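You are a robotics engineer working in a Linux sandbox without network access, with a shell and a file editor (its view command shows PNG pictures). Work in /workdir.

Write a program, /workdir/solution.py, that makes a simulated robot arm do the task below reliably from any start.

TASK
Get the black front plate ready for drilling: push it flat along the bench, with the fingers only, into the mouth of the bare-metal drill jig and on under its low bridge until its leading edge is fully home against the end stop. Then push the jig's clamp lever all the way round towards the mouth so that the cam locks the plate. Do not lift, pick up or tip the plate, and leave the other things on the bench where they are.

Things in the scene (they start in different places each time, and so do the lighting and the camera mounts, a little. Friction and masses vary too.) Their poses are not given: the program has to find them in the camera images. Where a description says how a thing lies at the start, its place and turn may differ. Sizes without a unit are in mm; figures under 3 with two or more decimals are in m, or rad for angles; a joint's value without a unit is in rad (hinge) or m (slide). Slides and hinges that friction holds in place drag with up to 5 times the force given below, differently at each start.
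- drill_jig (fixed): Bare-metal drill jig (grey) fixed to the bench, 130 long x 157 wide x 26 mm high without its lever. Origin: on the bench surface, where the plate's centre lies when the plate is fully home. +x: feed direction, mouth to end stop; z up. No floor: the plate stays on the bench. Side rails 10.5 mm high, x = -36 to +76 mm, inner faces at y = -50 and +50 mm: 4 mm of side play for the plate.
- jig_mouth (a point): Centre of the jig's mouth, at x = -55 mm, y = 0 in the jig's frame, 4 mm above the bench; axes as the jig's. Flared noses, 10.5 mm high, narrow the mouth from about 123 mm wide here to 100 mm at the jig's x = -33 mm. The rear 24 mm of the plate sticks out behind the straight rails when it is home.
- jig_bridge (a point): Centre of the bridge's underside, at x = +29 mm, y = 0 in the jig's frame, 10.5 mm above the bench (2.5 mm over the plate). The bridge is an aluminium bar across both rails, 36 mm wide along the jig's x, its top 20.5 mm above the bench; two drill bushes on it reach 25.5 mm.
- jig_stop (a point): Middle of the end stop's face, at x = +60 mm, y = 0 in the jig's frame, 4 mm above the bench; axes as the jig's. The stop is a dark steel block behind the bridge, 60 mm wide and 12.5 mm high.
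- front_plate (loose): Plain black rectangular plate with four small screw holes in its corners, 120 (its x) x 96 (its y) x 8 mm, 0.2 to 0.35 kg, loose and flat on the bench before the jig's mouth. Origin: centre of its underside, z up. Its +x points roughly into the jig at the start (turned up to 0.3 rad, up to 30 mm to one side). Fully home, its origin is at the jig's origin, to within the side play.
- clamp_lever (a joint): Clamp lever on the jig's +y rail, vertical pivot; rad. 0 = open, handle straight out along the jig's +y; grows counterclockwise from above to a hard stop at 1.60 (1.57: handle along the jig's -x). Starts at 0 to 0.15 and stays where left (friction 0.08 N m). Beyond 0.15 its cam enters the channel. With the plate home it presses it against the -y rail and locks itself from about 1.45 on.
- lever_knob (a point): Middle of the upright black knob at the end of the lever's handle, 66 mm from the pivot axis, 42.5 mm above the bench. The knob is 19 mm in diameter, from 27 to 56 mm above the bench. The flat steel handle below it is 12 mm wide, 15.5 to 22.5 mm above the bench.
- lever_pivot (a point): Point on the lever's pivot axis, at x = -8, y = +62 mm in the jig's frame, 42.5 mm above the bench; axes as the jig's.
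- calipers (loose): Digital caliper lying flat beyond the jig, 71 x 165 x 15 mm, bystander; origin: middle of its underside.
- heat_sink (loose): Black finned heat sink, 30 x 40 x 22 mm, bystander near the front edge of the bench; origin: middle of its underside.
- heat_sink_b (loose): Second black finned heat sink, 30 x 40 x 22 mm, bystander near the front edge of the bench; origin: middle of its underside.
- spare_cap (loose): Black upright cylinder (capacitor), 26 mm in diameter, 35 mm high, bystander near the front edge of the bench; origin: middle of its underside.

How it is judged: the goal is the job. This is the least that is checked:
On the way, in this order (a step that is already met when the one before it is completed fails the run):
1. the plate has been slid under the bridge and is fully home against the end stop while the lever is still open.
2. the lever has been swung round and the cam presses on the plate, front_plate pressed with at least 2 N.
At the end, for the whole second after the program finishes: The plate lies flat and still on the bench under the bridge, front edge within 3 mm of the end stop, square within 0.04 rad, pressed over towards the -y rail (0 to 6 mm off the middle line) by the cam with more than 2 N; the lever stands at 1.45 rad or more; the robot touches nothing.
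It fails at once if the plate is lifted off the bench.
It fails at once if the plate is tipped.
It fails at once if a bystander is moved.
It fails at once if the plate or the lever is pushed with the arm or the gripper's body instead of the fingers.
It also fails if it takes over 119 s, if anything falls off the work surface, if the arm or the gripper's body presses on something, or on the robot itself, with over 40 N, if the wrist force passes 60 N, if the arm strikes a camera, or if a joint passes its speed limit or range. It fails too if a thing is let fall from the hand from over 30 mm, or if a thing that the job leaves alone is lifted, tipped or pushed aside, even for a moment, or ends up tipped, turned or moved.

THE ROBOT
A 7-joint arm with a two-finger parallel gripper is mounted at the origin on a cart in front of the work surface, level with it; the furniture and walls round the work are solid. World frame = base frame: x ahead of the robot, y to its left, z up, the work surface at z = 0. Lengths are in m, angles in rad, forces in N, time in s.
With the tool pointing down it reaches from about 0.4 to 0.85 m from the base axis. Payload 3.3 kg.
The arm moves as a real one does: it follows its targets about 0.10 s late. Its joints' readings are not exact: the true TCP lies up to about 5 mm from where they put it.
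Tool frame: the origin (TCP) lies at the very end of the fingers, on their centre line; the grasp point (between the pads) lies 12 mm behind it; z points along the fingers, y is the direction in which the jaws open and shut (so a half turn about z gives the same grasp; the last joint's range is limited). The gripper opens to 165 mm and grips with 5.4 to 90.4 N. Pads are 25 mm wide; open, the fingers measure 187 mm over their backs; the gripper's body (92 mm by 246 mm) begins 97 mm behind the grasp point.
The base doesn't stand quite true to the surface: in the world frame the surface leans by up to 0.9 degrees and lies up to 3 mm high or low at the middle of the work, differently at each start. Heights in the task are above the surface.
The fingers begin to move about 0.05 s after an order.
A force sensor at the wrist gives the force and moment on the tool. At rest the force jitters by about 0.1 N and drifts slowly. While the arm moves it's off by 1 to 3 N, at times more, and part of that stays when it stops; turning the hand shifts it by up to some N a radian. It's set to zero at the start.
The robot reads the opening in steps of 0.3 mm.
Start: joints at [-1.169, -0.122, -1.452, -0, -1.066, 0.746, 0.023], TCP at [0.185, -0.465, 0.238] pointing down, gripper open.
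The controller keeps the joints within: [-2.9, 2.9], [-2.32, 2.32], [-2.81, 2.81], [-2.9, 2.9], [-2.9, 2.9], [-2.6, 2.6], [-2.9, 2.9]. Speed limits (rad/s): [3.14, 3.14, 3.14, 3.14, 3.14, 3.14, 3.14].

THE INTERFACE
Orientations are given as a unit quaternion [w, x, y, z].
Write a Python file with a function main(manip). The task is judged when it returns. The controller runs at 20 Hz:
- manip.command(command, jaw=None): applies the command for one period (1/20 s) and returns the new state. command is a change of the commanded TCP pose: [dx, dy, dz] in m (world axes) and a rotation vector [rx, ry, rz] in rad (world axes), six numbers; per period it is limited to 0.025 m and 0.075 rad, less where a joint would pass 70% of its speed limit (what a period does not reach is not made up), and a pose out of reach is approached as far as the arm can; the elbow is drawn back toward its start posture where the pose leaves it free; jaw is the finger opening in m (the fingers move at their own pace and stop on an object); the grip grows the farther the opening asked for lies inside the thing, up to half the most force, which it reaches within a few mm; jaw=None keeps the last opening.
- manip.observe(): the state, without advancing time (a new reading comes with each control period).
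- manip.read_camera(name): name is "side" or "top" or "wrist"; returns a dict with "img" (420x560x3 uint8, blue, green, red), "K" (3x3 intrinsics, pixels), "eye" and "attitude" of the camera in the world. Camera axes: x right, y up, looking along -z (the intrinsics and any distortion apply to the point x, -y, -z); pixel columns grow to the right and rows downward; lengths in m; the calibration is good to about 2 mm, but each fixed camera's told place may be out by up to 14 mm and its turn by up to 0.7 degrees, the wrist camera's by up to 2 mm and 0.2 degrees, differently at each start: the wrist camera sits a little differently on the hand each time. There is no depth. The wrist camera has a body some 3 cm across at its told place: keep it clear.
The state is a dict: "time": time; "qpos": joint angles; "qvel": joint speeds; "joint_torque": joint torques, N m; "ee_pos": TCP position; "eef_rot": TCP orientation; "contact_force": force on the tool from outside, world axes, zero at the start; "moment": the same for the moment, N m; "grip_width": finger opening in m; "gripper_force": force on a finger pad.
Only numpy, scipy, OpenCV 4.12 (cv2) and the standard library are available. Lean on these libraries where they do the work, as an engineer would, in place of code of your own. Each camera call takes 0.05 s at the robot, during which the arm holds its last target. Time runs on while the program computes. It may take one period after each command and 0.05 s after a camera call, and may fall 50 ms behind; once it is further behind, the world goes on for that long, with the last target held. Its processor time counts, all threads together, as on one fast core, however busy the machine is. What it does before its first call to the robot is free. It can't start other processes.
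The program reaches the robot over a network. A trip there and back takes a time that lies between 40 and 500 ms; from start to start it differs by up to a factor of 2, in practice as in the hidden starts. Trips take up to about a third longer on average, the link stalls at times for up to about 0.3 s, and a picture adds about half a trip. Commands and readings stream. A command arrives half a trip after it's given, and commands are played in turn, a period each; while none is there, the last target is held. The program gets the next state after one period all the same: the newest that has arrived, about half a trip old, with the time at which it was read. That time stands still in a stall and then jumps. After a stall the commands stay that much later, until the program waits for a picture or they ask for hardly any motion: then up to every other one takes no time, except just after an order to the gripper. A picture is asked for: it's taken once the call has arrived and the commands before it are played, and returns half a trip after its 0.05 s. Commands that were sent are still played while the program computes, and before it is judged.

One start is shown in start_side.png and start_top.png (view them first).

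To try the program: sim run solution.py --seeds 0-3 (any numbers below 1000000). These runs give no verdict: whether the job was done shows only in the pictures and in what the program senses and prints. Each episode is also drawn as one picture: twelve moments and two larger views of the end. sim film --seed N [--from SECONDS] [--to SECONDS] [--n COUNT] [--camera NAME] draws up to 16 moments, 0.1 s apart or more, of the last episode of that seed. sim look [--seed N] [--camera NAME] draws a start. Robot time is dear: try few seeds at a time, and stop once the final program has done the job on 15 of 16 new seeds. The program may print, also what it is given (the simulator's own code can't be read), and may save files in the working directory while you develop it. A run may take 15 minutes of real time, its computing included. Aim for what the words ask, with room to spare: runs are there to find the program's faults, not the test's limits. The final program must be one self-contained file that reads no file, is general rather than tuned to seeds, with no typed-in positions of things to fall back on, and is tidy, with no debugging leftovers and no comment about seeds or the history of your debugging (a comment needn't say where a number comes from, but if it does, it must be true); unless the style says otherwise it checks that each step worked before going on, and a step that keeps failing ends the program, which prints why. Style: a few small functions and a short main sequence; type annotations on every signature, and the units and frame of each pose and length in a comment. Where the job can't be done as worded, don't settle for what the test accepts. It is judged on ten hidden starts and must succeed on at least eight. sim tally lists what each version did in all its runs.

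View /workdir/start_side.png

View /workdir/start_top.png

```bash
cd /workdir; ls -la; sim --help; sim run --help; sim look --help; sim film --help; nproc; python3 -V
```

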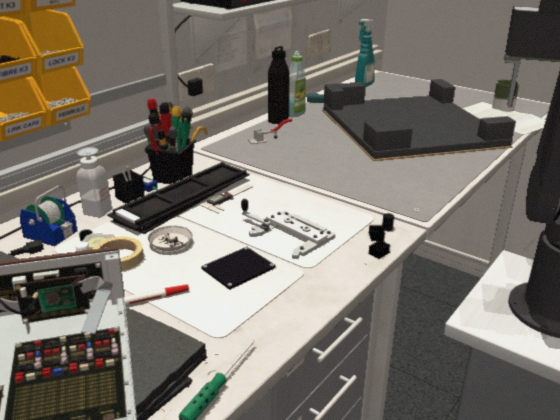

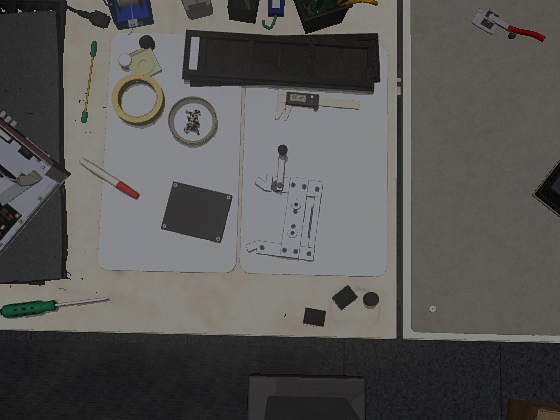

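```text
total 732
drwxr-xr-x  3 agent agent   4096 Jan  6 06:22 .
drwxr-xr-x 23 root  root    4096 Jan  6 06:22 ..
drwxr-xr-x  2 agent agent   4096 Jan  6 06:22 pics
-rw-r--r--  1 agent agent 398038 Jan  1  1970 start_side.png
-rw-r--r--  1 agent agent 335541 Jan  1  1970 start_top.png
usage: sim [-h] {run,look,film,tally} ...

positional arguments:
  {run,look,film,tally}

options:
  -h, --help            show this help message and exit
usage: sim run [-h] [--seeds SEEDS] [--film] program

positional arguments:
  program

options:
  -h, --help     show this help message and exit
  --seeds SEEDS
  --film
usage: sim look [-h] [--seed SEED] [--camera CAMERA]

options:
  -h, --help       show this help message and exit
  --seed SEED
  --camera CAMERA
usage: sim film [-h] [--seed SEED] [--from START] [--to STOP] [--n N]
                [--camera CAMERA]

options:
  -h, --help       show this help message and exit
  --seed SEED
  --from START
  --to STOP
  --n N
  --camera CAMERA
4
Python 3.13.15
```

```bash
cd /workdir; for s in 1 2 3; do sim look --seed $s --camera top; done; sim look --seed 1 --camera wrist; sim look --seed 1; ls -la pics; python3 -c "import cv2,scipy,numpy;print(cv2.__version__,scipy.__version__,numpy.__version__)"; python3 -c "import matplotlib"
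```

```text
picture: /workdir/pics/look_1.png
picture: /workdir/pics/look_2.png
picture: /workdir/pics/look_3.png
picture: /workdir/pics/look_4.png
picture: /workdir/pics/look_5.png
total 1724
drwxr-xr-x 2 agent agent   4096 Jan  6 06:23 .
drwxr-xr-x 3 agent agent   4096 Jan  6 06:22 ..
-rw-r--r-- 1 agent agent 347018 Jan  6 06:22 look_1.png
-rw-r--r-- 1 agent agent 354052 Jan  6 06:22 look_2.png
-rw-r--r-- 1 agent agent 348956 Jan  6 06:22 look_3.png
-rw-r--r-- 1 agent agent 305412 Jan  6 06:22 look_4.png
-rw-r--r-- 1 agent agent 392080 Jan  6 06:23 look_5.png
4.12.0 1.16.1 2.3.5
Traceback (most recent call last):
  File "<string>", line 1, in <module>
    import matplotlib
ModuleNotFoundError: No module named 'matplotlib'
```

```bash
cd /workdir; python3 -c "
import cv2,numpy as np
I=[cv2.imread(f'pics/look_{i}.png') for i in range(1,5)]
cv2.imwrite('m.png',np.vstack([np.hstack(I[:2]),np.hstack(I[2:])]))"
```

View /workdir/m.png

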